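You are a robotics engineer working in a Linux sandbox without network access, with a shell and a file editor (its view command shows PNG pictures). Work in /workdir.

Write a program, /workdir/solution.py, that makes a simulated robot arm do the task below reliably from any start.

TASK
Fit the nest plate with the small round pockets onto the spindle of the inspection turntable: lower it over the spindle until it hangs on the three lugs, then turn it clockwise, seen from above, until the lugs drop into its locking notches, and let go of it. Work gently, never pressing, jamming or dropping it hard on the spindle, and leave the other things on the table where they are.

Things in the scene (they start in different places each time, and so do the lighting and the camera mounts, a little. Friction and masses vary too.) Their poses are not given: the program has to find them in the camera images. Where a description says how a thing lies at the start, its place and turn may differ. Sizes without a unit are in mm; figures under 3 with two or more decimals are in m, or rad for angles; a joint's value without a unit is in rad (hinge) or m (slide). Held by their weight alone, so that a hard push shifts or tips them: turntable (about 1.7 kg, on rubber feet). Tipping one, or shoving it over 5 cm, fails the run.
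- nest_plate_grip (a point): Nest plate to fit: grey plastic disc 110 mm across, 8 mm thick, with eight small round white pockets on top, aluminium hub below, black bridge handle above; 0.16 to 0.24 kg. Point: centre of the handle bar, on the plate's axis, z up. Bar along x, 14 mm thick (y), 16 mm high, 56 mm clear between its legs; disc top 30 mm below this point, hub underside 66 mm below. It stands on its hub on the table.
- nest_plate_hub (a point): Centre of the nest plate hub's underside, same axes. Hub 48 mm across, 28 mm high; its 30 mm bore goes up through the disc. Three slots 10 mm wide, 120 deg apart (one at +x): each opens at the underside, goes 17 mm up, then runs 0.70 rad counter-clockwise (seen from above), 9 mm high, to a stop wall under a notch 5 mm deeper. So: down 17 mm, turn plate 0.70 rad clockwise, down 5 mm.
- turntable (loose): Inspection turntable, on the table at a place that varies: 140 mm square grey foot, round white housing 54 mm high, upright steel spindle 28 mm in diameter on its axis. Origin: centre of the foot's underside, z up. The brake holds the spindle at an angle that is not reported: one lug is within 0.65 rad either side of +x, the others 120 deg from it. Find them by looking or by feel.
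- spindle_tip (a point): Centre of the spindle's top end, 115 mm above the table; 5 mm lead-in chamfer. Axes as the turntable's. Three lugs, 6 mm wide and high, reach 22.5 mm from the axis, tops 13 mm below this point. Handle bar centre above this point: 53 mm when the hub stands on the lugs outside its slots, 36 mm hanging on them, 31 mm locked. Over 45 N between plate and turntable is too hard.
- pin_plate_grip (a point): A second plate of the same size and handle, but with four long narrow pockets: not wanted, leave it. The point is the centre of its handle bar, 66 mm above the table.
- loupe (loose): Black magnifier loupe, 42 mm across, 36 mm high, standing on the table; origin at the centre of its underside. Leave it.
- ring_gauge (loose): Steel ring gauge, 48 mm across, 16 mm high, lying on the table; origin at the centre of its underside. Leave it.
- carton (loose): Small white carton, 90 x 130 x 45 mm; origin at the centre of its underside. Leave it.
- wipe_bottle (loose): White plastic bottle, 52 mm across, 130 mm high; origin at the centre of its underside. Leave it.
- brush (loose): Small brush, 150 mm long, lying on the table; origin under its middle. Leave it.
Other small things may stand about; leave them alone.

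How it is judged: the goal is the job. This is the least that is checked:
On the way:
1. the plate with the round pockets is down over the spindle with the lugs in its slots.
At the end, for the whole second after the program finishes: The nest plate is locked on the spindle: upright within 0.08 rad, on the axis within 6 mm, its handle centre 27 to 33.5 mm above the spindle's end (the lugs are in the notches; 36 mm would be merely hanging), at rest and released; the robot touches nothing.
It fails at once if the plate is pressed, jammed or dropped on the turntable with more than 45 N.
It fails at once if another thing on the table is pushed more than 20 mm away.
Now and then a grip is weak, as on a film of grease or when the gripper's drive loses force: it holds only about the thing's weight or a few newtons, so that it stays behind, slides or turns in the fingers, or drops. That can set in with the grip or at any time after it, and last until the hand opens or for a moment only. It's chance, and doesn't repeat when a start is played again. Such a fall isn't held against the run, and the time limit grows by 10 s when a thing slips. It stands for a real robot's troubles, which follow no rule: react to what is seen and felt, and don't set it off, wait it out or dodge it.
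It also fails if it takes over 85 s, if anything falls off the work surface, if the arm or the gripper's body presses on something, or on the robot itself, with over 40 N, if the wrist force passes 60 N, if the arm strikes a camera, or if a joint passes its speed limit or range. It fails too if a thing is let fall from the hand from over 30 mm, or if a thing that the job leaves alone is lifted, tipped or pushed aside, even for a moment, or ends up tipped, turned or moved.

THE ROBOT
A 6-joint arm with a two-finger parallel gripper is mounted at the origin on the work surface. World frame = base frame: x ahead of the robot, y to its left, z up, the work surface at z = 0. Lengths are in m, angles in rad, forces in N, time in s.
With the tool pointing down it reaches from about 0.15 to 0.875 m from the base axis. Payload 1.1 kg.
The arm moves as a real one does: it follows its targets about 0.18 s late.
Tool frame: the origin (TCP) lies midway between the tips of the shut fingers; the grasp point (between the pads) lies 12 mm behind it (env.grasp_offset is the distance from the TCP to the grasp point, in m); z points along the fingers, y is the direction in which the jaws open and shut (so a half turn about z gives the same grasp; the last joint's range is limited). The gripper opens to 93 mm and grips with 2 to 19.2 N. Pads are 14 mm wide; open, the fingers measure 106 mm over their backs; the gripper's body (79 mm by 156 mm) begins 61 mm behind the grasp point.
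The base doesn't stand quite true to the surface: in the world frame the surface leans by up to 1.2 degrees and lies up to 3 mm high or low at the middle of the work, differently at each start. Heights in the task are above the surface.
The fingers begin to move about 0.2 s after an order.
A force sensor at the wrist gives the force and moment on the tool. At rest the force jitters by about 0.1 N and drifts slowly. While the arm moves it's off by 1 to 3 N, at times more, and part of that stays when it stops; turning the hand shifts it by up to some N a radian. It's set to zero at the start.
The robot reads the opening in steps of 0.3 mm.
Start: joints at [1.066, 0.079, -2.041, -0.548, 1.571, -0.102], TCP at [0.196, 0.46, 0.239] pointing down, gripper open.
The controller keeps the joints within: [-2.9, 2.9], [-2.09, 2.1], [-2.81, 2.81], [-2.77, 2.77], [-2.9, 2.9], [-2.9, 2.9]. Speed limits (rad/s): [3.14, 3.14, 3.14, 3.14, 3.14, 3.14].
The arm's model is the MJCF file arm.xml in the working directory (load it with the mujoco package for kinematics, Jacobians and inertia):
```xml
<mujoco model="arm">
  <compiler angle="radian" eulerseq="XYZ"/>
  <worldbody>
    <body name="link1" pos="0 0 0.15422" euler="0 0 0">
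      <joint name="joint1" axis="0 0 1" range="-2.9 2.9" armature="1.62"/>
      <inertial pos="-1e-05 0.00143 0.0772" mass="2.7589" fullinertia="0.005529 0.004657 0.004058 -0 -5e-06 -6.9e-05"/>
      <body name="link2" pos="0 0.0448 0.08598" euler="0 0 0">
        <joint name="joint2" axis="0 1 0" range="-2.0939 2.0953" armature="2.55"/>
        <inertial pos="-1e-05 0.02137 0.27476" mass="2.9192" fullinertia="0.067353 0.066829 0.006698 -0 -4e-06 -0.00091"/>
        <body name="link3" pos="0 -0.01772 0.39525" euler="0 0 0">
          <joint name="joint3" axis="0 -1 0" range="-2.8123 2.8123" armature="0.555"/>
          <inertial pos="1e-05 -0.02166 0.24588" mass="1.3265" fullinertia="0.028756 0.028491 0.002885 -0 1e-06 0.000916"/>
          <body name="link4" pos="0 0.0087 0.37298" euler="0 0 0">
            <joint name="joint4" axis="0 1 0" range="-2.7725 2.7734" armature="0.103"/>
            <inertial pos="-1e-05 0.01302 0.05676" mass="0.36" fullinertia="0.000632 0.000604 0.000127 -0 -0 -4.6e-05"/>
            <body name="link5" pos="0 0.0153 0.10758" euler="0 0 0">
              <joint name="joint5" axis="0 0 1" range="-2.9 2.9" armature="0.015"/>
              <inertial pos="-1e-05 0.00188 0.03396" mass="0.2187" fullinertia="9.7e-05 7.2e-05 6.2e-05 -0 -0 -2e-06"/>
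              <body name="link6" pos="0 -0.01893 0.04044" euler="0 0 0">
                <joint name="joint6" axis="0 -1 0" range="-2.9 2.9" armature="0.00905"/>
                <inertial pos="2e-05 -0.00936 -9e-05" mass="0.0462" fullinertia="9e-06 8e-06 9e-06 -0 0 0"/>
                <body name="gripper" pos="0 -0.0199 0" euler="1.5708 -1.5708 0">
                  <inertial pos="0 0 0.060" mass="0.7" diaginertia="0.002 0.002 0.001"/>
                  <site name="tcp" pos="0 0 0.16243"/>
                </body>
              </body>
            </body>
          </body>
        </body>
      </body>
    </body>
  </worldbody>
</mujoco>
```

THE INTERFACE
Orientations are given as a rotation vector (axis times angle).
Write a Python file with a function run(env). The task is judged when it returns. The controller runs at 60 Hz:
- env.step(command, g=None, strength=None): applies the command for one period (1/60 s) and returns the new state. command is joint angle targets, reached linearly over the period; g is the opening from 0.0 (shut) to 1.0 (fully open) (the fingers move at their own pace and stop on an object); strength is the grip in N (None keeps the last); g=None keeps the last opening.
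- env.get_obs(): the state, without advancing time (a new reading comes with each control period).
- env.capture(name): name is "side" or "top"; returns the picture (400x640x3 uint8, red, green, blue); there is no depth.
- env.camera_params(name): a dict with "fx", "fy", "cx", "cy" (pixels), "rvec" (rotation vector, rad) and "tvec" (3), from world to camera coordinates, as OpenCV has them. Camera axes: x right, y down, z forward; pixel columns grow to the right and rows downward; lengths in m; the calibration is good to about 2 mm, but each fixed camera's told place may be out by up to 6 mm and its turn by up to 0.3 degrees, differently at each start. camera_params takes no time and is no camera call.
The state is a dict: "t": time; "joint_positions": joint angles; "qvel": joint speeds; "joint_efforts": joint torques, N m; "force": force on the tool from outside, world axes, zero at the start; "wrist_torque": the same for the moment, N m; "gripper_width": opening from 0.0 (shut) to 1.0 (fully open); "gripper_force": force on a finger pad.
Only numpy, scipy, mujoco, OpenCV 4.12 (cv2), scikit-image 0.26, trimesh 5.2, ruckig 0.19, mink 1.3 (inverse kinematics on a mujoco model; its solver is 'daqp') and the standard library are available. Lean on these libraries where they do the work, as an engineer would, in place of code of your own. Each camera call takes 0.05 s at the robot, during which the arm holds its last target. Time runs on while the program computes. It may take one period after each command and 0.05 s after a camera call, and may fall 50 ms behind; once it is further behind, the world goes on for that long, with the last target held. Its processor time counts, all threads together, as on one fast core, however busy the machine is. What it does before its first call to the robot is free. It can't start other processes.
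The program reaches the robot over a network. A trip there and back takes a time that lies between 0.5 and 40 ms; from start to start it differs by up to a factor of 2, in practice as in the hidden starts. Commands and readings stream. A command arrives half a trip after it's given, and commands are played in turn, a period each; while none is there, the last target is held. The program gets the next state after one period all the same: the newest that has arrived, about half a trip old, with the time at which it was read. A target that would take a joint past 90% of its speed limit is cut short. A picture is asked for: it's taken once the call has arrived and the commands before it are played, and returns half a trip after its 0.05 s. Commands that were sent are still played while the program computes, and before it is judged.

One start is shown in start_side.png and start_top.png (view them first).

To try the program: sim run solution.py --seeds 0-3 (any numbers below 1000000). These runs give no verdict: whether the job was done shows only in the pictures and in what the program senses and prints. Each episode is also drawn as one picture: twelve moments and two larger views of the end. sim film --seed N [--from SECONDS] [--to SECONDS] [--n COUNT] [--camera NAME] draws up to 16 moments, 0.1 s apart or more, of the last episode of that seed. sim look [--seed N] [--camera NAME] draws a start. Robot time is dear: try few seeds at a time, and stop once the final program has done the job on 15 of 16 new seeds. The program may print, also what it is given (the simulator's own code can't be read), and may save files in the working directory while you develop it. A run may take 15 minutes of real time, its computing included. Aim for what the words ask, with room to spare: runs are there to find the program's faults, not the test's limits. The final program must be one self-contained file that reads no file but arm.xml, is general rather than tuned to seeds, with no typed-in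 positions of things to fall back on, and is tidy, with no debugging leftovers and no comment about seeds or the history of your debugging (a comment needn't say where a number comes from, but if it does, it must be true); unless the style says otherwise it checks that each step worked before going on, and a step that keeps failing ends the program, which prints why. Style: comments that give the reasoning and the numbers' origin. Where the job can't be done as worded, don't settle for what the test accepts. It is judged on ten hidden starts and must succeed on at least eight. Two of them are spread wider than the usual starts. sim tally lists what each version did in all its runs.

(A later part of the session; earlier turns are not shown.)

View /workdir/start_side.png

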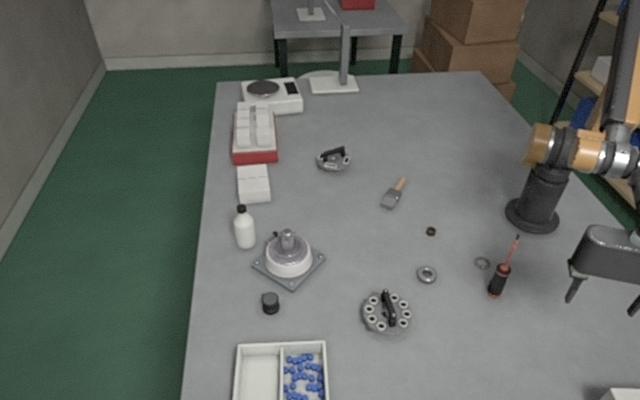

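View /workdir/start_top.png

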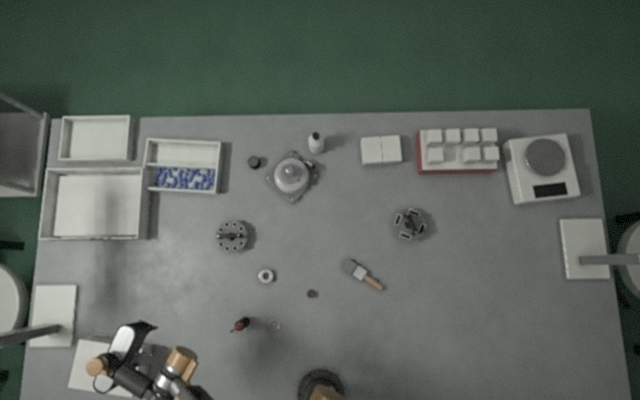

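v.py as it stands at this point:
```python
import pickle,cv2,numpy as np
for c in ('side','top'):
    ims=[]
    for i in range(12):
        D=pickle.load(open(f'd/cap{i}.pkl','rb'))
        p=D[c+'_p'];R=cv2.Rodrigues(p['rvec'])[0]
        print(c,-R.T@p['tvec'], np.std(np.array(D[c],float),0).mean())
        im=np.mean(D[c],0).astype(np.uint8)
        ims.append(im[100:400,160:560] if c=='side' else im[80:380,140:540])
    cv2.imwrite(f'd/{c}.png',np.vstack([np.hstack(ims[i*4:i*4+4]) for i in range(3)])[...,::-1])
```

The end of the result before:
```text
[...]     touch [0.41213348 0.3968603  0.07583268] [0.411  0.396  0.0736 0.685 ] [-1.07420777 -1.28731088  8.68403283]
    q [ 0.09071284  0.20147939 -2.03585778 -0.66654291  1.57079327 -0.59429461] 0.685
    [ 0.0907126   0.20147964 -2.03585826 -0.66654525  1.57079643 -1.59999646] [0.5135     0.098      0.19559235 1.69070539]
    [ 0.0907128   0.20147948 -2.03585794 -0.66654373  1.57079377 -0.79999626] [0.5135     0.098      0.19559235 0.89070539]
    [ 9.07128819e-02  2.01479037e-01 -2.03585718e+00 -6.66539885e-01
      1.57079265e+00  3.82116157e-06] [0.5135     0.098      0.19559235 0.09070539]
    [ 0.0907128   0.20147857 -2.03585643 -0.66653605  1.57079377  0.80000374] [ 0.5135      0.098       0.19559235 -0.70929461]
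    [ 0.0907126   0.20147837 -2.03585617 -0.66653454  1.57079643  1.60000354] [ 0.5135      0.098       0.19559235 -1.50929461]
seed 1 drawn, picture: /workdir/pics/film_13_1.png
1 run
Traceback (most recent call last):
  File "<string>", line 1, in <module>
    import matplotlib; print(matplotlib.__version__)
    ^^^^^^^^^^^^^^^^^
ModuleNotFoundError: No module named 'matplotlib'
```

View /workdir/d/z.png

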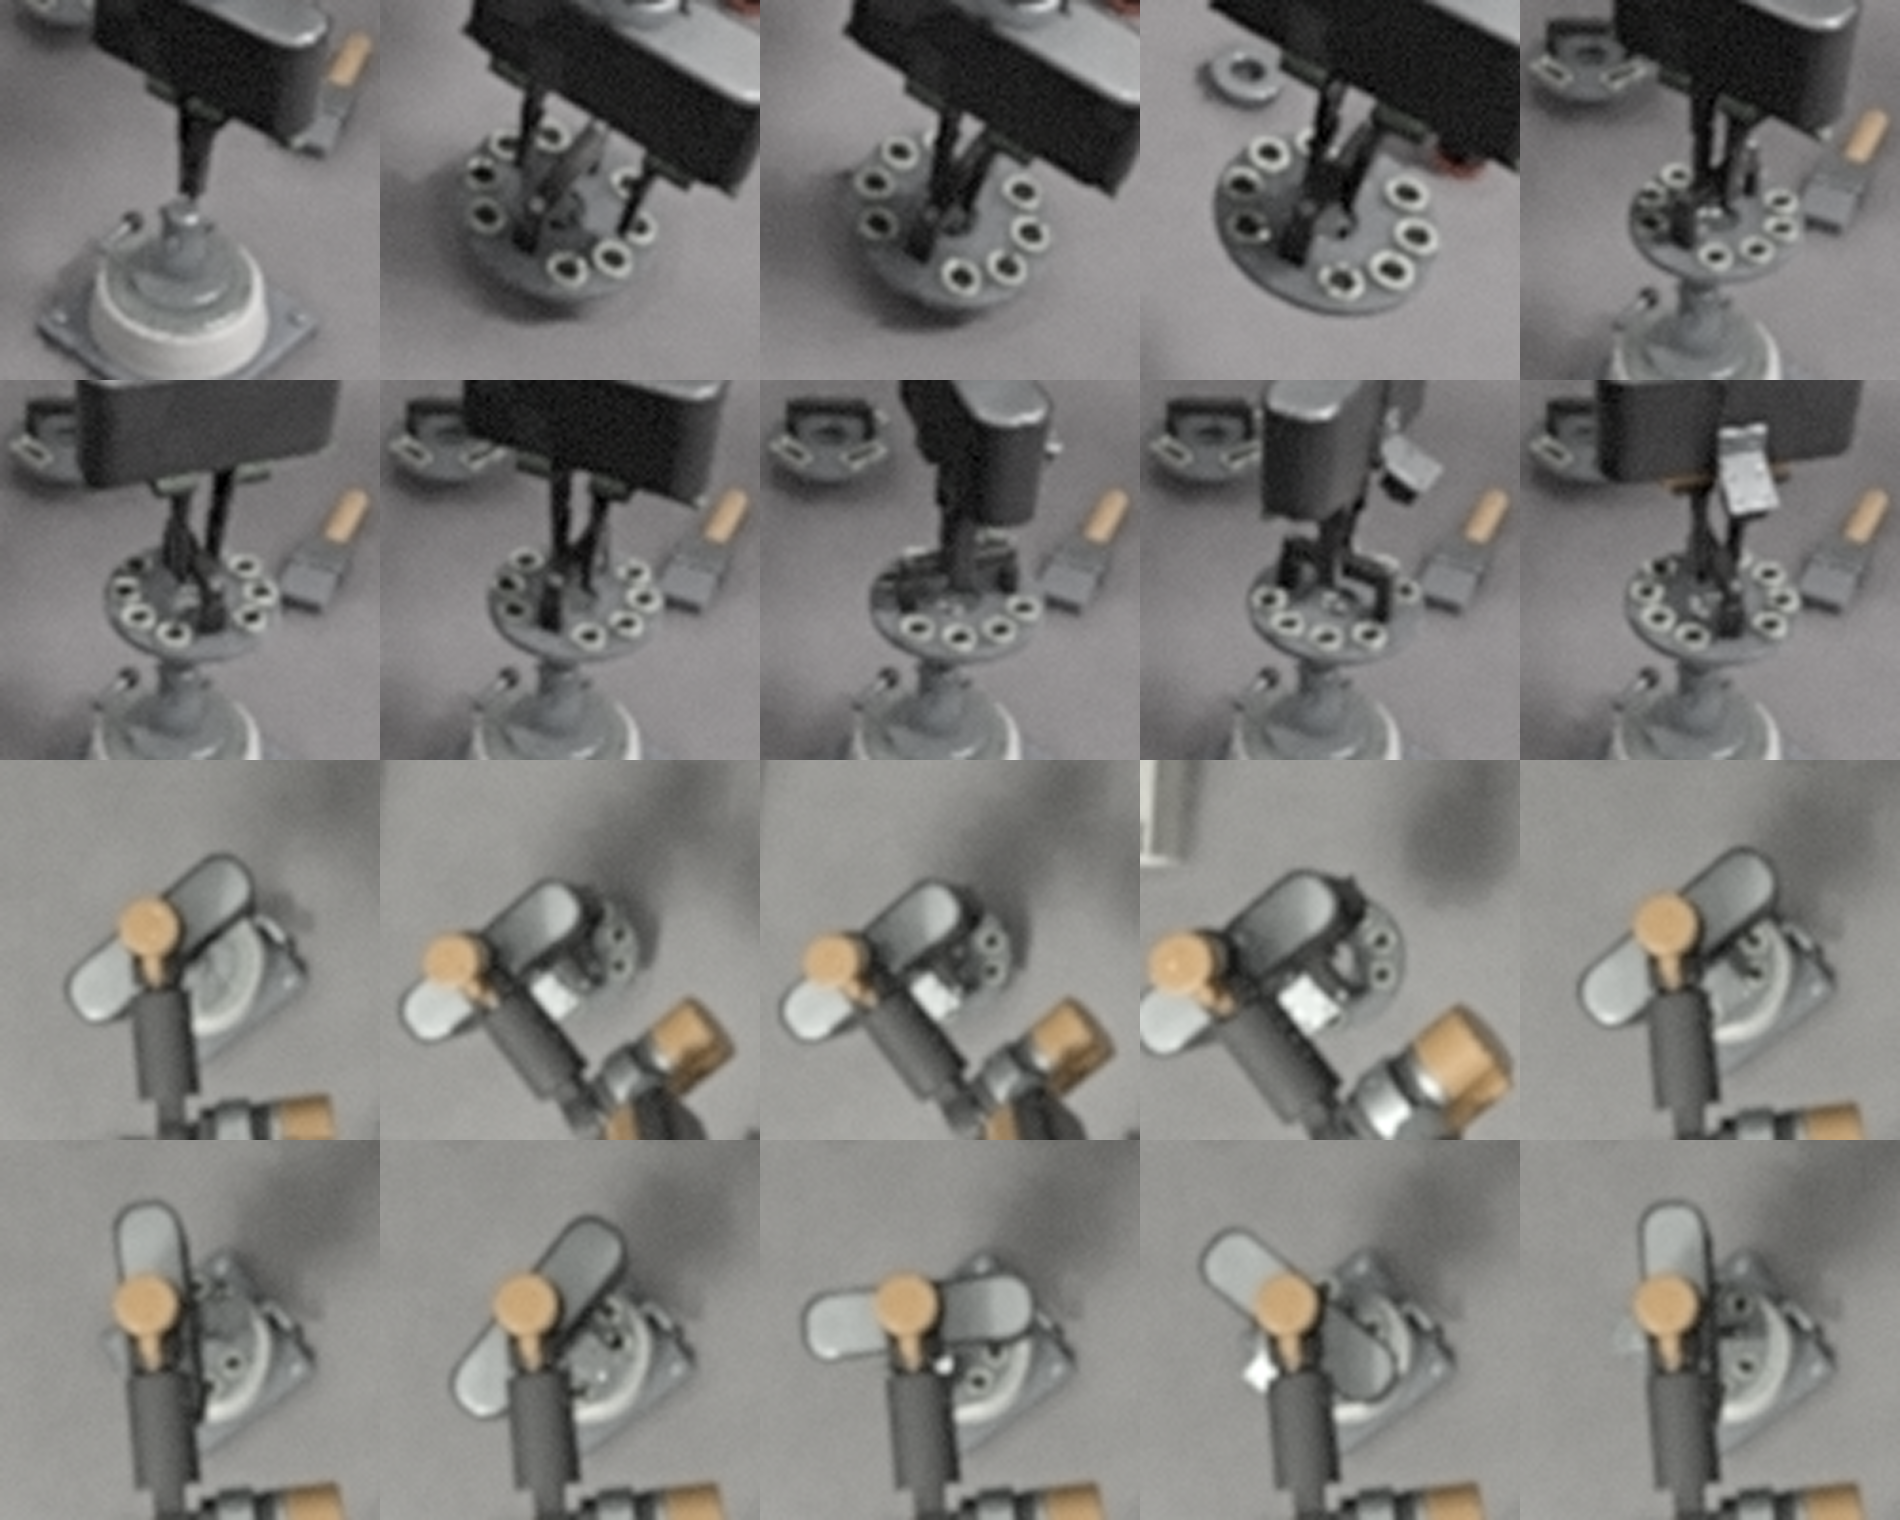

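```bash
cd /workdir; cat > pl.py <<'E'
import numpy as np,cv2
def plot(t,series,tags=None,fn='d/p.png',W=1800,H=230):
    rows=[]
    for name,Y in series:
        Y=np.array(Y,float).reshape(len(t),-1);im=np.full((H,W,3),255,np.uint8);lo,hi=np.nanmin(Y),np.nanmax(Y)+1e-9
        X=((t-t[0])/(t[-1]-t[0])*(W-70)+60)
        for v in np.linspace(lo,hi,6):
            y=int(H-10-(v-lo)/(hi-lo)*(H-25));cv2.line(im,(60,y),(W,y),(225,)*3);cv2.putText(im,'%.3g'%v if abs(v)<100 else '%.1f'%v,(0,y+4),0,.42,(0,0,0))
        for s in range(int(t[0])+1,int(t[-1])+1):
            x=int(np.interp(s,t,X));cv2.line(im,(x,0),(x,H),(235,)*3);cv2.putText(im,str(s),(x,H-1),0,.35,(0,0,0))
        if tags:
            for i in range(1,len(t)):
                if tags[i]!=tags[i-1]:cv2.line(im,(int(X[i]),0),(int(X[i]),H),(200,150,200));cv2.putText(im,tags[i],(int(X[i]),24),0,.4,(120,0,120))
        for k in range(Y.shape[1]):
            cv2.polylines(im,[np.c_[X,H-10-(Y[:,k]-lo)/(hi-lo)*(H-25)].astype(np.int32)],False,[(0,0,220),(0,160,0),(220,0,0),(0,0,0),(0,160,200),(200,0,200)][k],1,cv2.LINE_AA)
        cv2.putText(im,name,(70,12),0,.5,(0,0,0));rows.append(im)
    cv2.imwrite(fn,np.vstack(rows))
E
cat > p2.py <<'E'
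import pickle;from pl import *
L,I,P=pickle.load(open('d/e1.pkl','rb'))
g=lambda k:np.array([l[k] for l in L])
R=g('R');yw=np.arctan2(R[:,1,0],R[:,0,0])
plot(g('t'),[('z',np.c_[g('x')[:,2],g('p')[:,2]]*1e3),('err mm',np.clip((g('p')-g('x')[:,:3])*1e3,-4,4)),('F',np.clip(g('force'),-6,6)),('T',np.clip(g('wrist_torque'),-.4,.4)),('yaw err',np.clip(yw-g('x')[:,3],-.1,.1)),('w',np.c_[g('gripper_width')*93,g('gripper_force')]),('eff6',g('joint_efforts')[:,5])],list(g('tag')))
E
python p2.py
```

View /workdir/d/p.png

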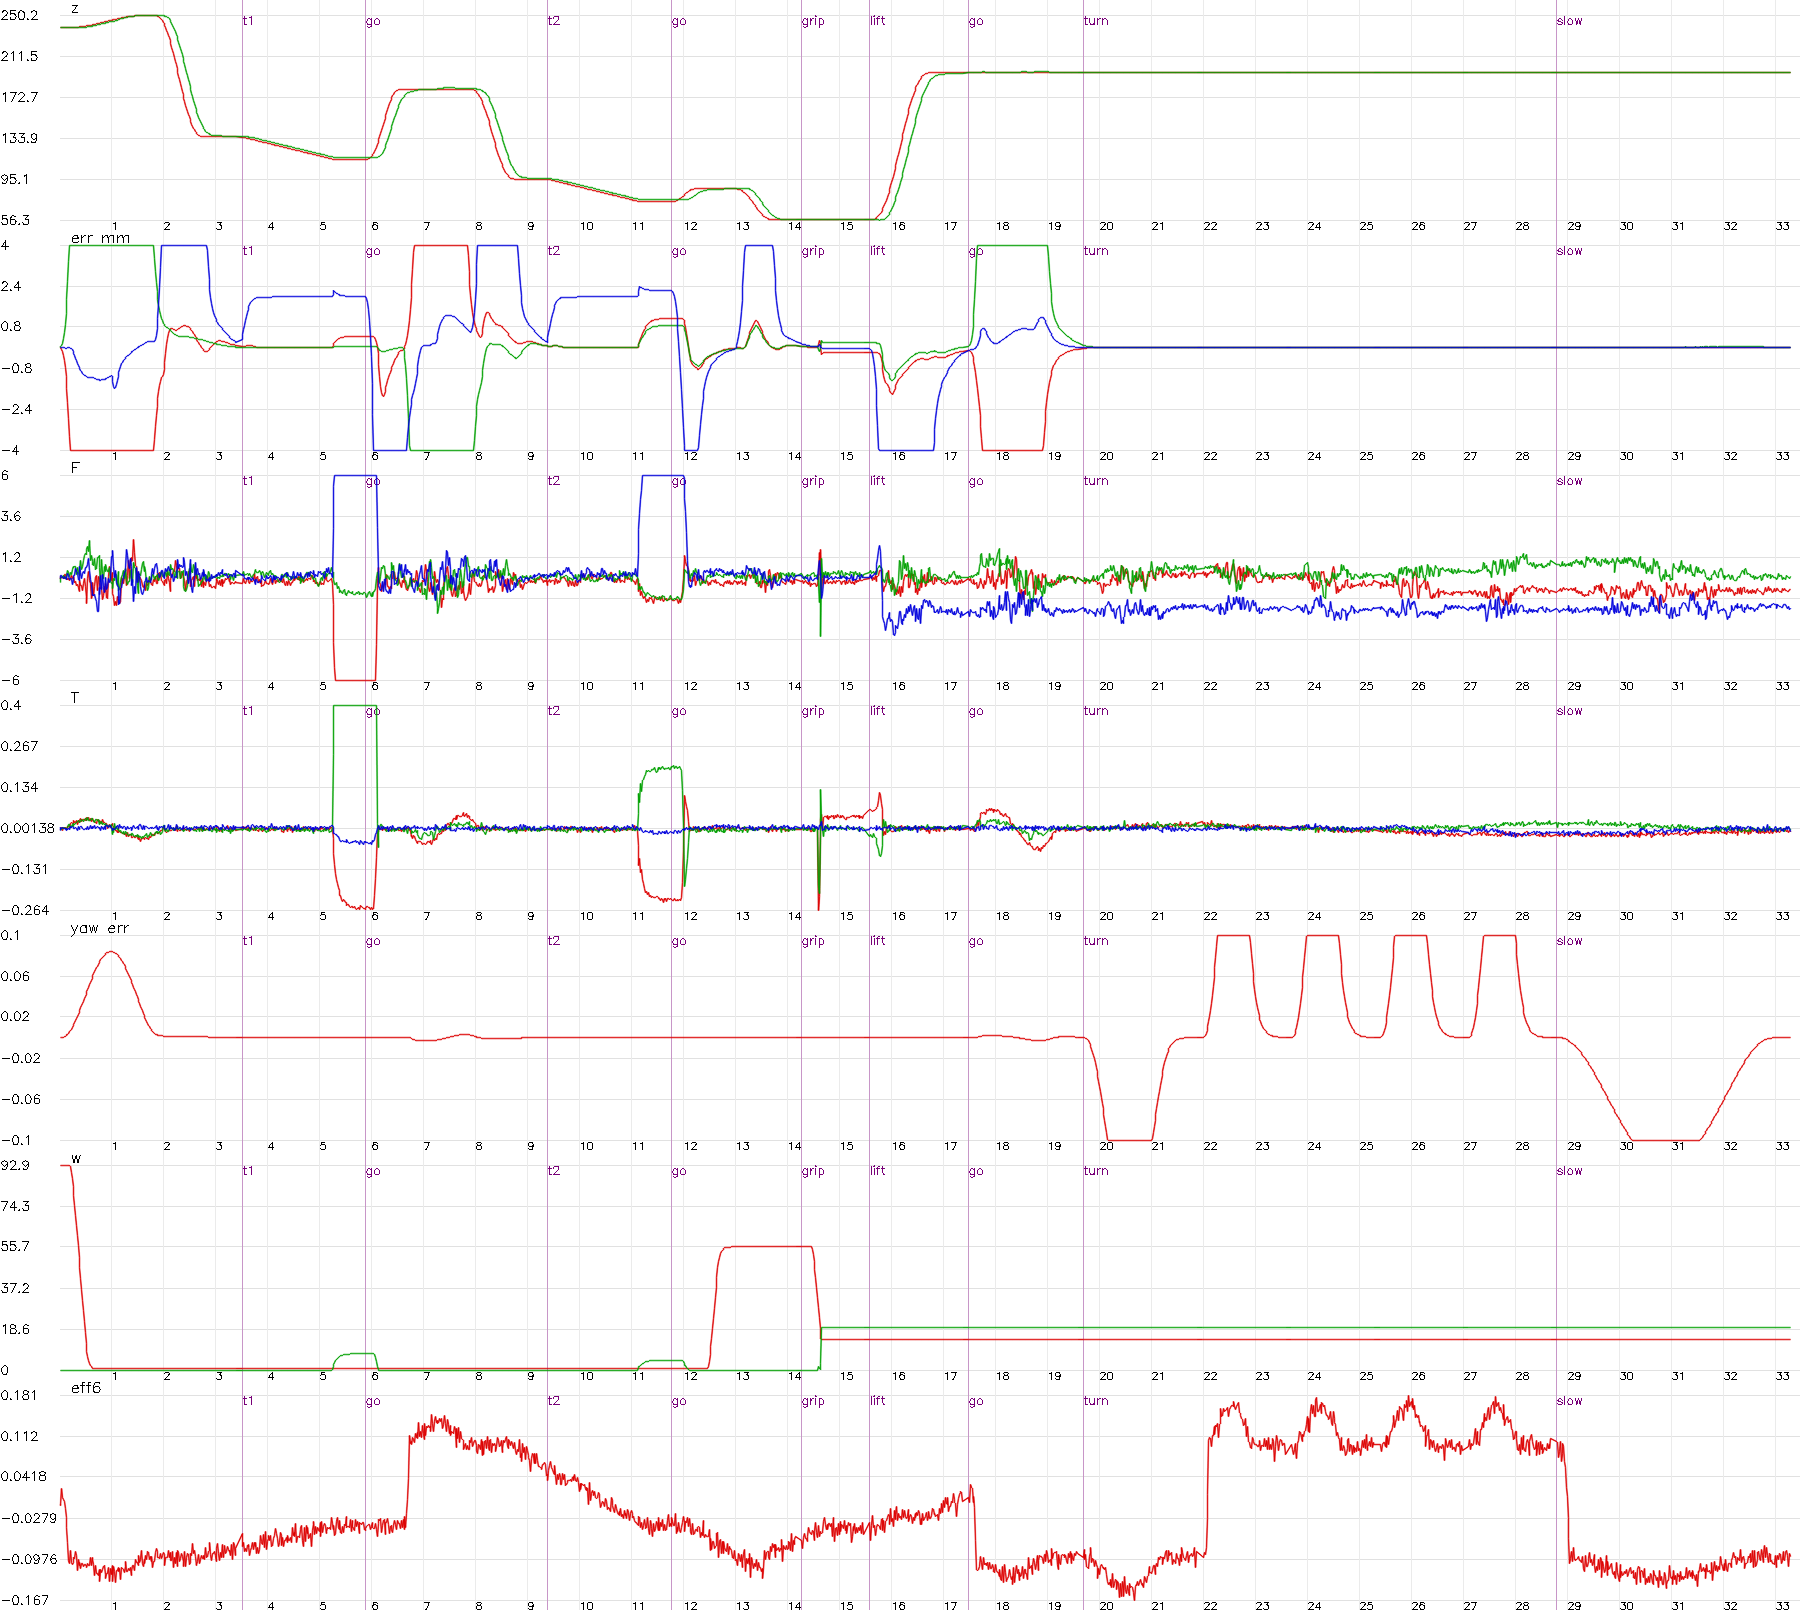

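```bash
cd /workdir; cat > solution.py <<'E'
"""Fit the nest plate with the round pockets onto the turntable's bayonet spindle.

1. Find plate and turntable by fitting drawn models of them to both camera pictures.
2. Grip the handle, lift a little and turn the plate before the side camera. That shows
   where it sits in the hand, and takes out the cameras' common error (about 10 mm, more
   than the 6 mm that the spindle's chamfer and the bore's play can catch).
3. Lower it onto the lugs and find the slots, then the notches, by feel: rest lightly,
   turn clockwise until the support goes away, lower again.
4. Let go and confirm the locked height in a picture.

When a step fails, the plate is released where it is supported, looked for again and
gripped anew. Lengths are in m, except in the drawn models, which are in mm.
"""
from collections import deque

import cv2
import mujoco
import numpy as np
from scipy.spatial.transform import Rotation

cv2.setNumThreads(1)

DT = 1 / 60
UP = np.array([0.0, 0.0, 1.0])

# From the task's description.
HANDLE_HEIGHT = 0.066       # handle centre above the hub's underside
SPINDLE_HEIGHT = 0.115
ON_TIP, ON_LUGS, HANGING, LOCKED = 0.066, 0.053, 0.036, 0.031  # handle above the spindle's end
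BAR_THICKNESS = 0.014
FULL_OPENING = 0.093
FULL_GRIP = 19.2
TIME_LIMIT = 85.0

POCKET_DROP = 0.026         # handle centre above the pockets, which a picture fixes best
TRAVEL_HEIGHT = 0.25        # empty hand: over the tallest things on the table
HOVER = 0.018               # carried hub above the spindle's end
PRESS = 3.0                 # N on the lugs: well above the sensor's noise, far below 45 N
MAX_ATTEMPTS = 6


class StepFailed(Exception):
    """A step did not work; the message says why."""


def rot_z(angle):
    return Rotation.from_rotvec(UP * angle).as_matrix()


def yaw_of(rot):
    """Heading of the x axis once the lean has been taken out of `rot`."""
    return np.arctan2(rot[1, 0] - rot[0, 1], rot[0, 0] + rot[1, 1])


def lean_of(rot):
    """The horizontal rotation vector that turns the vertical into the z axis of `rot`."""
    axis = np.cross(UP, rot[:, 2])
    sine = np.linalg.norm(axis)
    return axis * np.arctan2(sine, rot[2, 2]) / max(sine, 1e-9)


def heading(yaw):
    return np.array([np.cos(yaw), np.sin(yaw), 0.0])


def nearest_half_turn(yaw, near):
    """Handle and jaws look the same after half a turn: pick the twin closest to `near`."""
    return yaw + np.pi * np.round((near - yaw) / np.pi)


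# ---------------------------------------------------------------- drawn models

def ring(radius, z, x=0.0, y=0.0, n=32):
    a = np.arange(n) * 2 * np.pi / n
    return np.c_[x + radius * np.cos(a), y + radius * np.sin(a), np.full(n, z)]


def box(xs, ys, zs):
    return np.array([(x, y, z) for x in xs for y in ys for z in zs], float)


class Model:
    """Convex parts (points in mm, surface number), listed in painting order, bottom first.

    `tones` are rough grey levels of the surfaces (0 is the table), used only for the first
    search. With `shaded`, a surface's brightness may vary across it, as on curved metal.
    """

    def __init__(self, parts, tones, shaded=False):
        self.points = np.vstack([points for points, _ in parts]) * 1e-3
        ends = np.cumsum([len(points) for points, _ in parts])
        self.parts = [(slice(end - len(points), end), surface)
                      for end, (points, surface) in zip(ends, parts)]
        self.tones = np.array(tones, np.float32)
        self.shaded = shaded


POCKET_RIM, POCKET_HOLE = 4, 5


def plate_model(round_pockets):
    """Origin at the handle's centre. Sizes the task leaves out were measured in pictures."""
    parts = [(np.vstack([ring(55, -38), ring(55, -30)]), 1), (ring(55, -30), 2), (ring(15, -30), 3)]
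    if round_pockets:
        for a in np.radians([36, 72, 108, 144, 216, 252, 288, 324]):
            x, y = 42 * np.cos(a), 42 * np.sin(a)
            parts += [(np.vstack([ring(9, -30, x, y, 16), ring(9, -24, x, y, 16)]), POCKET_RIM),
                      (ring(5.3, -26.2, x, y, 16), POCKET_HOLE)]
    else:
        for a in np.radians([45, 135, 225, 315]):
            parts += [(box((32, 48), (-20, 20), (-30, -26)) @ rot_z(a).T, POCKET_RIM),
                      (box((36, 44), (-16, 16), (-27,)) @ rot_z(a).T, POCKET_HOLE)]
    parts += [(box((28 * s, 37.5 * s), (-6.5, 6.5), (-30, 0)), 6) for s in (1, -1)]
    parts += [(box((-37, 37), (-5.5, 5.5), (-8, 8)), 6), (box((-37, 37), (-5.5, 5.5), (8,)), 7)]
    parts += [(ring(3, 8, 33 * s, 0, 8), 8) for s in (1, -1)]
    return Model(parts, [120, 100, 110, 90, 180, 30, 80, 90, 110])


def turntable_model():
    """Foot, screws, housing, steel ring, collar and spindle, measured the same way."""
    parts = [(box((-70, 70), (-70, 70), (1.5, 13.5)), 1), (box((-70, 70), (-70, 70), (13.5,)), 2)]
    parts += [(ring(4.5, 18.5, x, y, 12), 3) for x in (-58, 58) for y in (-58, 58)]
    parts += [(np.vstack([ring(58.4, 13.5), ring(56, 47.7)]), 4), (ring(56, 47.7), 5),
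              (ring(50.4, 54), 6), (ring(34.5, 63), 7),
              (np.vstack([ring(14, 63), ring(14, 110)]), 8),
              (np.vstack([ring(14, 110), ring(9, 115)]), 9)]
    return Model(parts, [120, 80, 120, 160, 170, 170, 150, 150, 150, 150], shaded=True)


def hand_model(opening):
    """Fingers and body in the tool frame; drawn over a plate that they partly hide."""
    gap = opening * 500
    parts = [(np.vstack([box((-6, 6), (s * gap, s * (gap + 5)), (0,)),
                         box((-10, 10), (s * gap, s * (gap + 12)), (-70,))]), 9) for s in (1, -1)]
    return Model(parts + [(box((-26, 26), (-75, 75), (-73, -130)), 10)], [])


NEST_PLATE, PIN_PLATE, TURNTABLE = plate_model(True), plate_model(False), turntable_model()

# ---------------------------------------------------------------- vision

SUB = 4  # models are drawn at 4 x 4 samples per pixel, for positions finer than a pixel


class Camera:
    def __init__(self, env, name):
        self.env, self.name = env, name
        k = env.camera_params(name)
        self.rot = Rotation.from_rotvec(k["rvec"]).as_matrix()
        self.place = -self.rot.T @ k["tvec"]
        self.focal, self.centre = np.array([k["fx"], k["fy"]]), np.array([k["cx"], k["cy"]])

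    def project(self, points):
        p = (points - self.place) @ self.rot.T
        return p[..., :2] / p[..., 2:] * self.focal + self.centre

    def at_height(self, pixel, z):
        ray = self.rot.T @ np.r_[(pixel - self.centre) / self.focal, 1]
        return self.place + ray * (z - self.place[2]) / ray[2]

    def picture(self, frames=1):
        return np.mean([self.env.capture(self.name) for _ in range(frames)], (0, 3), np.float32)


def paint(canvas, model, pixels):
    """Paint the surface numbers of `model`, whose points fall on `pixels`."""
    fixed = np.round(((pixels + 0.5) * SUB - 0.5) * 16).astype(np.int32)
    for part, surface in model.parts:
        cv2.fillConvexPoly(canvas, cv2.convexHull(fixed[part]), surface, cv2.LINE_8, 4)


def band_pass(image, blur):
    """Keep edges and small marks; drop the slow changes that the lighting makes."""
    return cv2.GaussianBlur(image, (0, 0), blur) - cv2.GaussianBlur(image, (0, 0), 3.0)


class Patch:
    """The part of a picture around a model, and how well the drawn model explains it.

    Each surface's brightness is solved for, so no particular lighting is assumed.
    """

    def __init__(self, model, camera, picture, pos, rot, hand=None):
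        self.model, self.camera, self.hand = model, camera, hand
        pixels = camera.project(model.points @ rot.T + pos)
        self.corner = np.floor(pixels.min(0)).astype(int) - 7
        self.w, self.h = (np.ceil(pixels.max(0)).astype(int) + 7 - self.corner).tolist()
        self.picture = picture
        self.seen = self.crop(0)
        self.surfaces = len(model.tones) + (2 if hand else 0)
        v, u = np.mgrid[-1:1:self.h * 1j, -1:1:self.w * 1j].astype(np.float32)
        self.ramps = np.stack([np.ones_like(u), u, v][:3 if model.shaded else 1], -1)
        cells = np.arange(self.h * self.w).reshape(self.h, self.w)
        self.bins = cells.repeat(SUB, 0).repeat(SUB, 1) * self.surfaces

    def crop(self, margin):
        size = (self.w + 2 * margin, self.h + 2 * margin)
        middle = self.corner + (np.array([self.w, self.h]) - 1) / 2
        return band_pass(cv2.getRectSubPix(self.picture, size, tuple(middle)), 0.4)

    def coverage(self, pos, rot):
        """The share of each pixel that each surface takes."""
        canvas = np.zeros(self.bins.shape, np.uint8)
        for model, p, r in [(self.model, pos, rot)] + ([self.hand] if self.hand else []):
            paint(canvas, model, self.camera.project(model.points @ r.T + p) - self.corner)
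        counts = np.bincount((self.bins + canvas).ravel(), minlength=self.h * self.w * self.surfaces)
        return counts.reshape(self.h, self.w, -1).astype(np.float32) / SUB ** 2

    def basis(self, pos, rot):
        cover = self.coverage(pos, rot)
        inside = cover[..., 1:len(self.model.tones)].sum(2) > 0.5
        self.mask = cv2.dilate(inside.astype(np.uint8), np.ones((3, 3))) > 0
        layers = (cover[..., None] * self.ramps[:, :, None]).reshape(self.h, self.w, -1)
        return band_pass(layers, 0.8)[self.mask].astype(float)

    def shade(self, pos, rot):
        """Solve for the brightnesses, giving little weight to shadows' edges and glints."""
        basis = self.basis(pos, rot)
        seen = self.seen[self.mask]
        weight = np.ones(len(seen))
        for _ in range(3):
            weighted = basis.T * weight
            tones = np.linalg.solve(weighted @ basis + 1e-3 * np.eye(basis.shape[1]), weighted @ seen)
            self.residual = seen - basis @ tones
            spread = np.median(abs(self.residual)) + 1e-6
            weight = 1 / (1 + (self.residual / (3 * spread)) ** 2)
        self.weight = np.sqrt(weight) / (1.5 * spread)
        self.tones = tones.reshape(self.surfaces, -1)
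        self.score = 1 - np.sum(self.residual ** 2) / (np.sum(seen ** 2) + 1e-6)

    def drawn(self, pos, rot):
        image = (self.coverage(pos, rot) * (self.ramps @ self.tones.T)).sum(2)
        return band_pass(image, 0.8)[self.mask]

    def best_shift(self, pos, rot, reach):
        """The whole-pixel shift that explains most of the picture, and that share."""
        basis = self.basis(pos, rot)
        windows = np.lib.stride_tricks.sliding_window_view(self.crop(reach), (self.h, self.w))
        seen = windows[:, :, self.mask].reshape(-1, len(basis))
        along = seen @ basis
        tones = np.linalg.solve(basis.T @ basis + 1e-3 * np.eye(basis.shape[1]), along.T).T
        share = (along * tones).sum(1) / ((seen ** 2).sum(1) + 1e-6)
        row, column = divmod(share.argmax(), 2 * reach + 1)
        return np.array([column, row]) - reach, share.max()


# Ways a pose may vary in a fit: rows of (world shift, turn about the thing's own axes).
X, Y, Z, ROLL, PITCH, YAW = np.diag([0.001] * 3 + [0.02] * 3)


def refine(model, views, pos, rot, freedoms, hand=None):
    """Gauss-Newton fit to (camera, picture) pairs. Returns position, rotation and patches."""
    def moved(step):
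        return pos + step[:3], rot @ Rotation.from_rotvec(step[3:]).as_matrix()

    patches = [Patch(model, camera, picture, pos, rot, hand) for camera, picture in views]
    for _ in range(12):
        slopes, residuals = [], []
        for patch in patches:
            patch.shade(pos, rot)
            change = [patch.drawn(*moved(f)) - patch.drawn(*moved(-f)) for f in freedoms]
            slopes.append(np.transpose(change * patch.weight) / 2)
            residuals.append(patch.residual * patch.weight)
        slopes = np.vstack(slopes)
        step = np.linalg.solve(slopes.T @ slopes + 0.1 * np.eye(len(freedoms)),
                               slopes.T @ np.concatenate(residuals))
        largest = abs(step).max() + 1e-9
        pos, rot = moved(min(1.3, 3 / largest) * step @ np.array(freedoms))
        if largest < 0.08:
            break
    return pos, rot, patches


def align(model, view, pos, rot, reach, hand=None):
    """Move `pos`, level, to where the model matches best within `reach` pixels."""
    camera = view[0]
    shift, share = Patch(model, *view, pos, rot, hand).best_shift(pos, rot, reach)
    return camera.at_height(camera.project(pos) + shift, pos[2]), share


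def search(model, view, near, rotations, reach, count):
    """The `count` best poses within `reach` (x, y) of `near`, by template matching.

    The picture is first redrawn as a map of the level plane through the model's middle.
    """
    camera, picture = view
    cell = 0.0025
    level = near[2] + np.median(model.points[:, 2])
    half = int(np.linalg.norm(model.points[:, :2], axis=1).max() / cell) + 1
    nx, ny = (np.array(reach) / cell).astype(int)
    gy, gx = np.mgrid[-ny - half:ny + half + 1, -nx - half:nx + half + 1] * cell
    pixels = camera.project(np.stack([gx + near[0], gy + near[1], np.full_like(gx, level)], -1))
    plan = band_pass(cv2.remap(picture, pixels.astype(np.float32), None, cv2.INTER_CUBIC), 0.6)
    scores = []
    for rot in rotations:
        rays = model.points @ rot.T + near - camera.place
        flat = camera.place[:2] + rays[:, :2] * (level - camera.place[2]) / rays[:, 2:]
        canvas = np.zeros(((2 * half + 17) * SUB,) * 2, np.uint8)
        paint(canvas, model, (flat - near[:2]) / cell + half + 8)
        template = cv2.resize(model.tones[canvas], None, fx=1 / SUB, fy=1 / SUB,
                              interpolation=cv2.INTER_AREA)
        scores.append(cv2.matchTemplate(plan, band_pass(template, 1.0)[8:-8, 8:-8],
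                                        cv2.TM_CCOEFF_NORMED))
    scores = np.array(scores)
    best = scores.max(0)
    found = []
    for _ in range(count):
        _, score, _, (x, y) = cv2.minMaxLoc(best)
        found.append((score, near + np.array([x - nx, y - ny, 0]) * cell,
                      rotations[scores[:, y, x].argmax()]))
        cv2.circle(best, (x, y), half, -1, -1)
    return found


def search_table(model, view, height, rotations, count):
    """Search the arm's reach in three strips, as parallax differs from one to the next."""
    found = []
    for y in (-0.4, 0.0, 0.4):
        found += search(model, view, np.array([0.525, y, height]), rotations, (0.35, 0.21), count)
    return sorted(found, key=lambda candidate: -candidate[0])[:count]


def has_pockets(patch):
    """True if the fit found white rims round dark holes where the model has them."""
    return patch.tones[POCKET_RIM, 0] - patch.tones[POCKET_HOLE, 0] > 0.25 * np.median(patch.picture)


# ---------------------------------------------------------------- the arm

class Arm:
    """Cartesian commands. A pose is (x, y, z, yaw, lean about x, lean about y) of the point
    between the pads, with the tool pointing down when the lean is zero."""

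    def __init__(self, env):
        self.env = env
        self.model = mujoco.MjModel.from_xml_path("arm.xml")
        self.data = mujoco.MjData(self.model)
        self.state = env.get_obs()
        self.joints = np.array(self.state["joint_positions"])
        self.target = np.zeros(6)
        self.target[3] = self.joints[0] - self.joints[5]
        self.target = self.pose()
        self.target[4:] = 0
        self.home = self.target.copy()
        self.wrenches = deque(maxlen=12)
        self.zero = np.zeros(6)
        self.holding = False

    def tool(self, joints=None):
        """Position of the fingertips and rotation of the tool, as measured by default."""
        self.data.qpos[:] = self.state["joint_positions"] if joints is None else joints
        mujoco.mj_kinematics(self.model, self.data)
        return self.data.site_xpos[0].copy(), self.data.site_xmat[0].reshape(3, 3).copy()

    def pose(self):
        tip, rot = self.tool()
        upright = rot * (1, -1, -1)
        yaw = self.target[3] + (yaw_of(upright) - self.target[3] + np.pi) % (2 * np.pi) - np.pi
        return np.r_[tip - self.env.grasp_offset * rot[:, 2], yaw, lean_of(upright)[:2]]

    def solve(self, pose, joints):
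        """Newton steps from nearby joints, which keeps the arm in one configuration."""
        rot = Rotation.from_rotvec([*pose[4:], 0]).as_matrix() @ rot_z(pose[3]) * (1, -1, -1)
        tip = pose[:3] + self.env.grasp_offset * rot[:, 2]
        jacobian = np.zeros((6, 6))
        for _ in range(8):
            now, now_rot = self.tool(joints)
            error = np.r_[tip - now, Rotation.from_matrix(rot @ now_rot.T).as_rotvec()]
            if abs(error).max() < 1e-5:
                low, high = self.model.jnt_range.T
                if np.all((joints > low + 0.05) & (joints < high - 0.05)):
                    return joints
                break
            mujoco.mj_comPos(self.model, self.data)
            mujoco.mj_jacSite(self.model, self.data, jacobian[:3], jacobian[3:], 0)
            joints = joints + np.linalg.solve(jacobian, error)
        raise StepFailed("the pose is out of the arm's range")

    @property
    def opening(self):
        return self.state["gripper_width"] * FULL_OPENING

    def step(self, pose, opening=None, strength=None):
        self.joints = self.solve(pose, self.joints)
        self.target = np.array(pose)
        self.state = self.env.step(self.joints, None if opening is None else opening / FULL_OPENING,
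                                   strength)
        self.wrenches.append(np.r_[self.state["force"], self.state["wrist_torque"]])
        if self.holding and self.opening < BAR_THICKNESS / 2:
            self.holding = False
            raise StepFailed("the plate slipped out of the fingers")

    def wait(self, seconds, opening=None, strength=None):
        for _ in range(round(seconds / DT)):
            self.step(self.target, opening, strength)

    def tare(self):
        self.zero = np.mean(self.wrenches, 0)

    def wrench(self, samples=3):
        """Force and moment since the last tare."""
        return np.mean(list(self.wrenches)[-samples:], 0) - self.zero

    def move(self, pos, yaw=None, lean=(0, 0), speed=0.3, max_force=None):
        """Straight, minimum-jerk move at a mean `speed`, or a mean 1.3 rad/s (peak 2.4)."""
        start = self.target
        change = np.r_[pos, start[3] if yaw is None else yaw, lean] - start
        length = np.linalg.norm(change[:3])
        swing = abs(np.arctan2(pos[1], pos[0]) - np.arctan2(start[1], start[0]))
        turn = abs(change[3]) + np.linalg.norm(change[4:]) + swing
        steps = round(max(0.3, length / speed, 2 * np.sqrt(length), turn / 1.3) / DT)
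        for u in np.arange(1, steps + 1) / steps:
            self.step(start + change * u ** 3 * (10 - 15 * u + 6 * u * u))
            if max_force and np.linalg.norm(self.wrench()[:3]) > max_force:
                self.step(self.pose())
                raise StepFailed("the hand met something on its way")

    def settle(self):
        """Wait out the arm's 0.18 s lag and the slow tail after it."""
        self.wait(0.4)


# ---------------------------------------------------------------- the job

class Job:
    def __init__(self, env):
        self.arm = Arm(env)
        self.side, self.top = Camera(env, "side"), Camera(env, "top")
        self.foot = self.foot_rot = None    # the turntable's pose
        self.along = 0.0                    # plate's axis from the pads' middle, along the bar
        self.rise = 0.0                     # handle's centre above the pads' middle

    @property
    def tip(self):
        return self.foot + SPINDLE_HEIGHT * UP

    def facing_camera(self, pos):
        """The yaw at which the bar points at the side camera and the fingers hide least."""
        to_camera = self.side.place - pos
        return np.arctan2(to_camera[1], to_camera[0])

    # ---- looking

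    def find_turntable(self, side, top):
        """Find the turntable, and shift both cameras so that they agree on its place.

        What error is left is then nearly the same for everything on the table, so the way
        from the plate to the spindle is known much better than the place of either.
        """
        turns = [rot_z(a) for a in np.arange(8) * np.pi / 16]
        _, pos, rot = search_table(TURNTABLE, top, 0.0, turns, 1)[0]
        from_top, rot, (top_patch,) = refine(TURNTABLE, [top], pos, rot, [X, Y, YAW])
        pos, _ = align(TURNTABLE, side, from_top, rot, 9)
        from_side, _, (side_patch,) = refine(TURNTABLE, [side], pos, rot, [X, Y, YAW])
        print('DBG tt', from_top.round(4), (from_side-from_top).round(4), round(top_patch.score,2), round(side_patch.score,2))
        if min(top_patch.score, side_patch.score) < 0.3:
            raise StepFailed("the turntable was not found")
        # The side camera looks along y at a slant, so it counts for less there.
        self.foot = from_top + (from_side - from_top) * (0.5, 0.3, 0)
        self.foot_rot = rot
        self.top.place += self.foot - from_top
        self.side.place += self.foot - from_side

    def confirm_plate(self, side, top, pos, rot, freedoms):
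        """Fit a candidate to both pictures; None unless it is the plate with round pockets."""
        pos, rot, (patch,) = refine(NEST_PLATE, [top], pos, rot, [X, Y, YAW])
        _, _, (rival,) = refine(PIN_PLATE, [top], pos, rot, [X, Y, YAW])
        print('DBG cand', pos.round(4), round(patch.score,2), round(rival.score,2), (patch.tones[4,0]-patch.tones[5,0])/np.median(patch.picture))
        if patch.score < rival.score or not has_pockets(patch):
            return None
        pixel = self.top.project(pos)
        heights = pos[2] + np.arange(-0.016, 0.0161, 0.004)
        pos = max((self.top.at_height(pixel, z) for z in heights),
                  key=lambda p: align(NEST_PLATE, side, p, rot, 1)[1])
        pos, rot, patches = refine(NEST_PLATE, [top, side], pos, rot, freedoms)
        print('DBG plate', pos.round(4), round(yaw_of(rot),3), lean_of(rot).round(3), [round(p.score,2) for p in patches])
        return (pos, rot) if min(patch.score for patch in patches) > 0.3 else None

    def survey(self):
        """Look at the table with the arm out of the way. Returns the plate's pose."""
        side, top = ((camera, camera.picture(2)) for camera in (self.side, self.top))
        if self.foot is None:
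            self.find_turntable(side, top)
        turns = [rot_z(a) for a in np.arange(20) * np.pi / 20]
        for _, pos, rot in search_table(NEST_PLATE, top, HANDLE_HEIGHT, turns, 3):
            found = self.confirm_plate(side, top, pos, rot, [X, Y, Z, YAW])
            if found:
                return found
        raise StepFailed("the plate with the round pockets was not found")

    def held_position(self):
        """Where the handle's centre is, going by the arm and the known hold."""
        pose = self.arm.pose()
        return pose[:3] + self.along * heading(pose[3]) + self.rise * UP

    def see_held_plate(self):
        """Returns where the pockets' centre appears (at the expected height), and the
        plate's pitch between the pads, the one way it can turn there."""
        view = (self.side, self.side.picture())
        hand = (hand_model(self.arm.opening), *self.arm.tool())
        expected, level = self.held_position(), rot_z(self.arm.pose()[3])
        tries = [level @ Rotation.from_rotvec([0, a, 0]).as_matrix() for a in (0, -0.2, 0.2)]
        pos, _, rot = max(((*align(NEST_PLATE, view, expected, r, 7, hand), r) for r in tries),
                          key=lambda t: t[1])
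        pos, rot, (patch,) = refine(NEST_PLATE, [view], pos, rot, [X, Y, PITCH], hand)
        pitch = np.arcsin(rot[:, 2] @ level[:, 0])
        print('DBG held', ((pos - POCKET_DROP * rot[:, 2]-expected)*1e3).round(1)[:2], 'pitch %.3f score %.2f'%(pitch,patch.score), (patch.tones[4,0]-patch.tones[5,0])/np.median(patch.picture))
        if patch.score < 0.3:
            raise StepFailed("the plate is not seen in the hand")
        pockets = self.side.project(pos - POCKET_DROP * rot[:, 2])
        return self.side.at_height(pockets, expected[2] - POCKET_DROP), pitch

    def see_on_spindle(self, yaw):
        """Height of the released plate's handle above the spindle's end, and its yaw."""
        view = (self.side, self.side.picture(2))
        poses = [(self.tip + h * UP, rot_z(yaw + a)) for h in (LOCKED, HANGING, ON_LUGS)
                 for a in (0, -0.2, 0.2)]
        pos, rot = max(poses, key=lambda pose: align(NEST_PLATE, view, *pose, 1)[1])
        across = np.r_[heading(self.facing_camera(pos) + np.pi / 2) * 0.001, 0, 0, 0]
        pos, rot, (patch,) = refine(NEST_PLATE, [view], pos, rot, [across, Z, YAW], None)
        print('DBG on spindle', ((pos-self.tip)*1e3).round(1), round(patch.score,2))
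        if patch.score < 0.3 or not has_pockets(patch):
            return None
        return pos[2] - self.tip[2], nearest_half_turn(yaw_of(rot), yaw)

    # ---- handling

    def close_on_handle(self):
        """Shut the fingers gradually, so that an off-centre plate is eased to the middle."""
        arm = self.arm
        for opening in np.arange(arm.opening, 0, -0.07 * DT):
            arm.step(arm.target, opening, FULL_GRIP)
        arm.wait(0.3, 0.0)
        if abs(arm.opening - BAR_THICKNESS) > 0.003:
            raise StepFailed("the fingers did not close on the handle")
        arm.holding = True

    def release(self):
        arm = self.arm
        arm.holding = False
        arm.wait(0.6, 0.04)
        arm.move(arm.target[:3] + 0.075 * UP)

    def pick_up(self, pos, rot):
        """Grip the plate on the table and measure the hold, keeping it just off the table."""
        arm = self.arm
        bearing = np.arctan2(pos[1], pos[0])
        facing = self.facing_camera(pos)
        # The last joint has 2.9 rad either side of the bearing.
        yaw = nearest_half_turn(yaw_of(rot), np.clip(facing, bearing - 1.1, bearing + 1.1))
        self.along, self.rise = 0.0, 0.002
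        grip = pos - self.rise * UP
        arm.step(arm.target, 0.056)
        arm.move([*grip[:2], TRAVEL_HEIGHT], yaw)
        arm.tare()
        arm.move(grip + 0.035 * UP)
        arm.move(grip, speed=0.05, max_force=8)
        self.close_on_handle()
        arm.wait(0.1)
        self.rest = grip

        seen, hands, pitches = [], [], []

        def observe():
            pockets, pitch = self.see_held_plate()
            seen.append(pockets[:2])
            hands.append(arm.pose())
            pitches.append(pitch)

        observe()
        arm.move(grip + 0.012 * UP)
        swing = 0.8 if yaw > facing else -0.8
        for look in (facing + swing, facing - swing):
            arm.move(arm.target[:3], look)
            arm.settle()
            observe()
        # seen = hand + along * bar direction - camera error, in each of the three views.
        rows = np.vstack([np.c_[heading(hand[3])[:2], -np.eye(2)] for hand in hands])
        offsets = np.concatenate([s - hand[:2] for s, hand in zip(seen, hands)])
        answer = np.linalg.lstsq(rows, offsets, rcond=None)[0]
        misfit = abs(rows @ answer - offsets).max()
        print('DBG cal', (answer*1e3).round(1), 'misfit %.1f'%(misfit*1e3))
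        if misfit > 0.003 or abs(pitches[-1]) > 0.1:
            raise StepFailed("the plate moved in the fingers")
        self.along = answer[0]
        error = np.r_[answer[1:], 0]
        for place in (self.foot, self.side.place, self.top.place):
            place += error

    def carry_to_spindle(self):
        """Bring the hub just over the spindle and aim it with a last picture."""
        arm = self.arm
        yaw = self.facing_camera(self.tip)
        over = self.tip + (ON_TIP + HOVER - self.rise) * UP - self.along * heading(yaw)
        arm.move([*arm.target[:2], over[2]])
        arm.move(over, yaw)
        arm.settle()
        pockets, pitch = self.see_held_plate()
        miss = pockets + POCKET_DROP * UP - self.held_position()
        across = heading(yaw + np.pi / 2)
        arm.move(over - (miss @ across) * across + (HANDLE_HEIGHT - POCKET_DROP) * pitch * heading(yaw))
        arm.wait(0.2)
        arm.tare()

    # ---- feeling

    def yielded(self, turn=0.0):
        """The next target: turned about the plate's axis and giving way to side forces.

        The arm is about 6 N/mm stiff and lags 0.2 s, so 0.5 mm/s per N is still stable.
        """
        pose = self.arm.target.copy()
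        force = self.arm.wrench()[:2]
        size = np.linalg.norm(force)
        if size > 1.0:
            pose[:2] += force / size * min(size - 1.0, 10) * 0.0005 * DT
        pose[:3] += self.along * (heading(pose[3]) - heading(pose[3] + turn))
        pose[3] += turn
        return pose

    def twist(self):
        """Moment about the plate's own axis."""
        wrench = self.arm.wrench()
        return wrench[5] - np.cross(self.along * heading(self.arm.target[3]), wrench[:3])[2]

    def lower(self, floor, speed=0.008):
        """Go down until the plate rests on something; returns the handle's height there."""
        arm = self.arm
        heights = deque(maxlen=20)
        for _ in range(round(8 / DT)):
            force, z = arm.wrench(), arm.pose()[2]
            twist = self.twist()
            pose = self.yielded(np.sign(twist) * np.clip(abs(twist) - 0.03, 0, 0.2) * DT)
            if force[2] < 1.0:
                pose[2] = max(pose[2] - speed * DT, z - speed * 0.2)
            else:
                pose[2] = max(pose[2] + (force[2] - PRESS) * 0.0005 * DT, z - 0.001)
            arm.step(pose)
            heights.append(z if force[2] > 1.0 else np.nan)
            if (len(heights) == heights.maxlen and np.ptp(heights) < 0.0002
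                    and np.linalg.norm(force[:2]) < 0.6 * force[2] + 0.5):
                return z + self.rise - self.tip[2]
            if z + self.rise - self.tip[2] < floor:
                raise StepFailed("the hand went down too far without the plate coming to rest")
        raise StepFailed("the plate jammed on its way down")

    def turn_until_unsupported(self, limit):
        """Turn clockwise, resting on the lugs, until an opening comes over them."""
        arm = self.arm
        start = arm.target[3]
        while start - arm.target[3] < limit:
            force = arm.wrench()
            pose = self.yielded(-0.35 * DT)
            pose[2] += (force[2] - PRESS) * 0.0005 * DT
            arm.step(pose)
            if arm.wrench(5)[2] < 0.7 or self.twist() > 0.15:
                back = arm.pose()[3] - arm.target[3] - 0.04
                arm.step(self.yielded(back))
                return
        raise StepFailed("no opening was felt")

    def lock(self):
        arm = self.arm
        for _ in range(6):
            height = self.lower(0.022)
            print('DBG level %.1f'%(height*1e3), 'yaw %.3f'%arm.pose()[3], ((self.held_position()-self.tip)*1e3).round(1), 't %.1f'%arm.state['t'])
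            if _ == 0:
                level = min((ON_TIP, ON_LUGS, HANGING), key=lambda h: abs(h - height))
                self.rise += level - height
                height = level
            if height < LOCKED + 0.002:
                return
            self.turn_until_unsupported(2.4 if height > 0.044 else 0.95)


def run(env):
    job = Job(env)
    job.pick_up(*job.survey())
    job.carry_to_spindle()
    job.lock()
    job.release()
    job.arm.settle()
    job.see_on_spindle(job.arm.target[3])
E
cat > mkdev.py <<'E'
import sys
src=open('solution.py').read()
src+='''

import pickle,sys,traceback
_run=run
class Spy:
    def __init__(s,env): s.e=env;s.L=[];s.I=[];s.grasp_offset=env.grasp_offset;s.g=1.;s.st={}
    def get_obs(s): return s.e.get_obs()
    def camera_params(s,n): return s.e.camera_params(n)
    def capture(s,n):
        im=s.e.capture(n);s.I.append((n,len(s.L),im));return im
    def step(s,q,g=None,strength=None):
        f=sys._getframe(1);arm=f.f_locals['self'];tag=''
        while f:
            if type(f.f_locals.get('self')).__name__=='Job' or f.f_code.co_name=='run': tag=f.f_code.co_name;break
            f=f.f_back
        g,strength=FAULT(s,tag,arm,g,strength)
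        o=s.e.step(q,g,strength);s.L.append(dict(o,qc=np.array(q),x=arm.target.copy(),zero=arm.zero.copy(),tag=tag));return o
def FAULT(s,tag,arm,g,strength): return g,strength
def run(env):
    s=Spy(env)
    try:_run(s)
    except Exception: print(traceback.format_exc())
    import os
    n=len([f for f in os.listdir('d') if f.startswith('log')])
    print('LOG',n)
    pickle.dump((s.L,s.I,{c:env.camera_params(c) for c in('side','top')}),open(f'd/log{n}.pkl','wb'))
'''
if len(sys.argv)>1: src+=open(sys.argv[1]).read()
open('dev.py','w').write(src)
E
cat > off.py <<'E'
import pickle,numpy as np,time,solution as S
class Env:
    grasp_offset=.0115
    def __init__(s,i): s.D=pickle.load(open(f'd/cap{i}.pkl','rb'));s.k=0
    def get_obs(s): return s.D['obs']
    def camera_params(s,n): return s.D[n+'_p']
    def capture(s,n): s.k+=1;return s.D[n][s.k%4]
for i in range(12):
    t=time.process_time();j=S.Job(Env(i));j.survey();print(i,time.process_time()-t)
E
OMP_NUM_THREADS=1 python off.py
```

```text
DBG tt [ 0.6368 -0.0603  0.    ] [-0.0053  0.0016  0.    ] 0.71 0.6
DBG cand [ 0.479  -0.2405  0.066 ] 0.71 0.19 0.8500648912482135
DBG plate [ 0.4792 -0.241   0.0634] 1.06 [0. 0. 0.] [np.float64(0.71), np.float64(0.54)]
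0 0.351323751
DBG tt [0.5116 0.1009 0.    ] [ 0.004  -0.0092  0.    ] 0.66 0.69
DBG cand [0.4119 0.3971 0.066 ] 0.71 0.31 0.63508151046971
DBG plate [0.4122 0.396  0.0688] 0.688 [0. 0. 0.] [np.float64(0.71), np.float64(0.71)]
1 0.337624728
DBG tt [ 0.6123 -0.1122  0.    ] [-0.0007  0.0047 -0.    ] 0.73 0.69
DBG cand [0.5258 0.2888 0.066 ] 0.63 0.29 0.725277495424964
DBG plate [0.5263 0.2889 0.0651] 1.605 [0. 0. 0.] [np.float64(0.63), np.float64(0.75)]
2 0.31902113499999984
DBG tt [ 0.5147 -0.0869  0.    ] [ 0.0042  0.011  -0.    ] 0.68 0.6
DBG cand [ 0.5208 -0.367   0.066 ] 0.72 0.26 0.8847471614606875
DBG plate [ 0.5214 -0.3685  0.0604] 2.869 [0. 0. 0.] [np.float64(0.72), np.float64(0.79)]
3 0.358278984
DBG tt [ 0.6087 -0.0439  0.    ] [0.0037 0.0016 0.    ] 0.74 0.66
DBG cand [0.4051 0.3786 0.066 ] 0.65 0.53 0.5415196313824718
DBG plate [0.4021 0.3761 0.0751] -0.01 [0. 0. 0.] [np.float64(0.49), np.float64(0.74)]
4 0.35367977100000014
DBG tt [0.67   0.1377 0.    ] [0.006  0.0041 0.    ] 0.63 0.5
DBG cand [ 0.4989 -0.392   0.066 ] 0.65 0.3 0.8410763329283033
DBG plate [ 0.499  -0.3919  0.0667] 0.833 [0. 0. 0.] [np.float64(0.65), np.float64(0.36)]
5 0.3885145299999997
DBG tt [0.6247 0.0426 0.    ] [-0.0034  0.011   0.    ] 0.61 0.54
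DBG cand [0.5409 0.302  0.066 ] 0.62 0.32 0.7447400333221144
DBG plate [0.541  0.3011 0.0695] 1.25 [0. 0. 0.] [np.float64(0.6), np.float64(0.65)]
6 0.2945124360000002
DBG tt [ 0.5127 -0.0468  0.    ] [-0.0041 -0.0057  0.    ] 0.58 0.69
DBG cand [ 0.4409 -0.2751  0.066 ] 0.66 0.27 0.823476073981663
DBG plate [ 0.441  -0.2745  0.0688] 1.813 [0. 0. 0.] [np.float64(0.66), np.float64(0.58)]
7 0.33633318700000014
DBG tt [ 0.5655 -0.0236  0.    ] [0.0037 0.0021 0.    ] 0.66 0.59
DBG cand [0.5035 0.4066 0.066 ] 0.72 0.36 0.8147273544115203
DBG plate [0.5022 0.4045 0.0728] 0.347 [0. 0. 0.] [np.float64(0.7), np.float64(0.8)]
8 0.3189207139999999
DBG tt [0.4597 0.0099 0.    ] [-0.0008  0.0026  0.    ] 0.63 0.51
DBG cand [ 0.572  -0.2367  0.066 ] 0.71 0.32 0.6212935796816306
DBG plate [ 0.5723 -0.2371  0.0639] 0.458 [0. 0. 0.] [np.float64(0.7), np.float64(0.47)]
9 0.3446505540000002
DBG tt [0.5755 0.0716 0.    ] [-0.0009  0.0055  0.    ] 0.66 0.6
DBG cand [ 0.524  -0.3541  0.066 ] 0.72 0.33 0.7485633386768092
DBG plate [ 0.5246 -0.3557  0.0602] 0.082 [0. 0. 0.] [np.float64(0.73), np.float64(0.48)]
10 0.3507601099999995
DBG tt [ 0.4491 -0.0982  0.    ] [ 0.0135  0.0009 -0.    ] 0.66 0.58
DBG cand [ 0.5503 -0.2675  0.066 ] 0.54 0.17 0.75596709075197
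DBG plate [ 0.5505 -0.268   0.0636] 1.817 [0. 0. 0.] [np.float64(0.54), np.float64(0.52)]
11 0.3209578860000004
```

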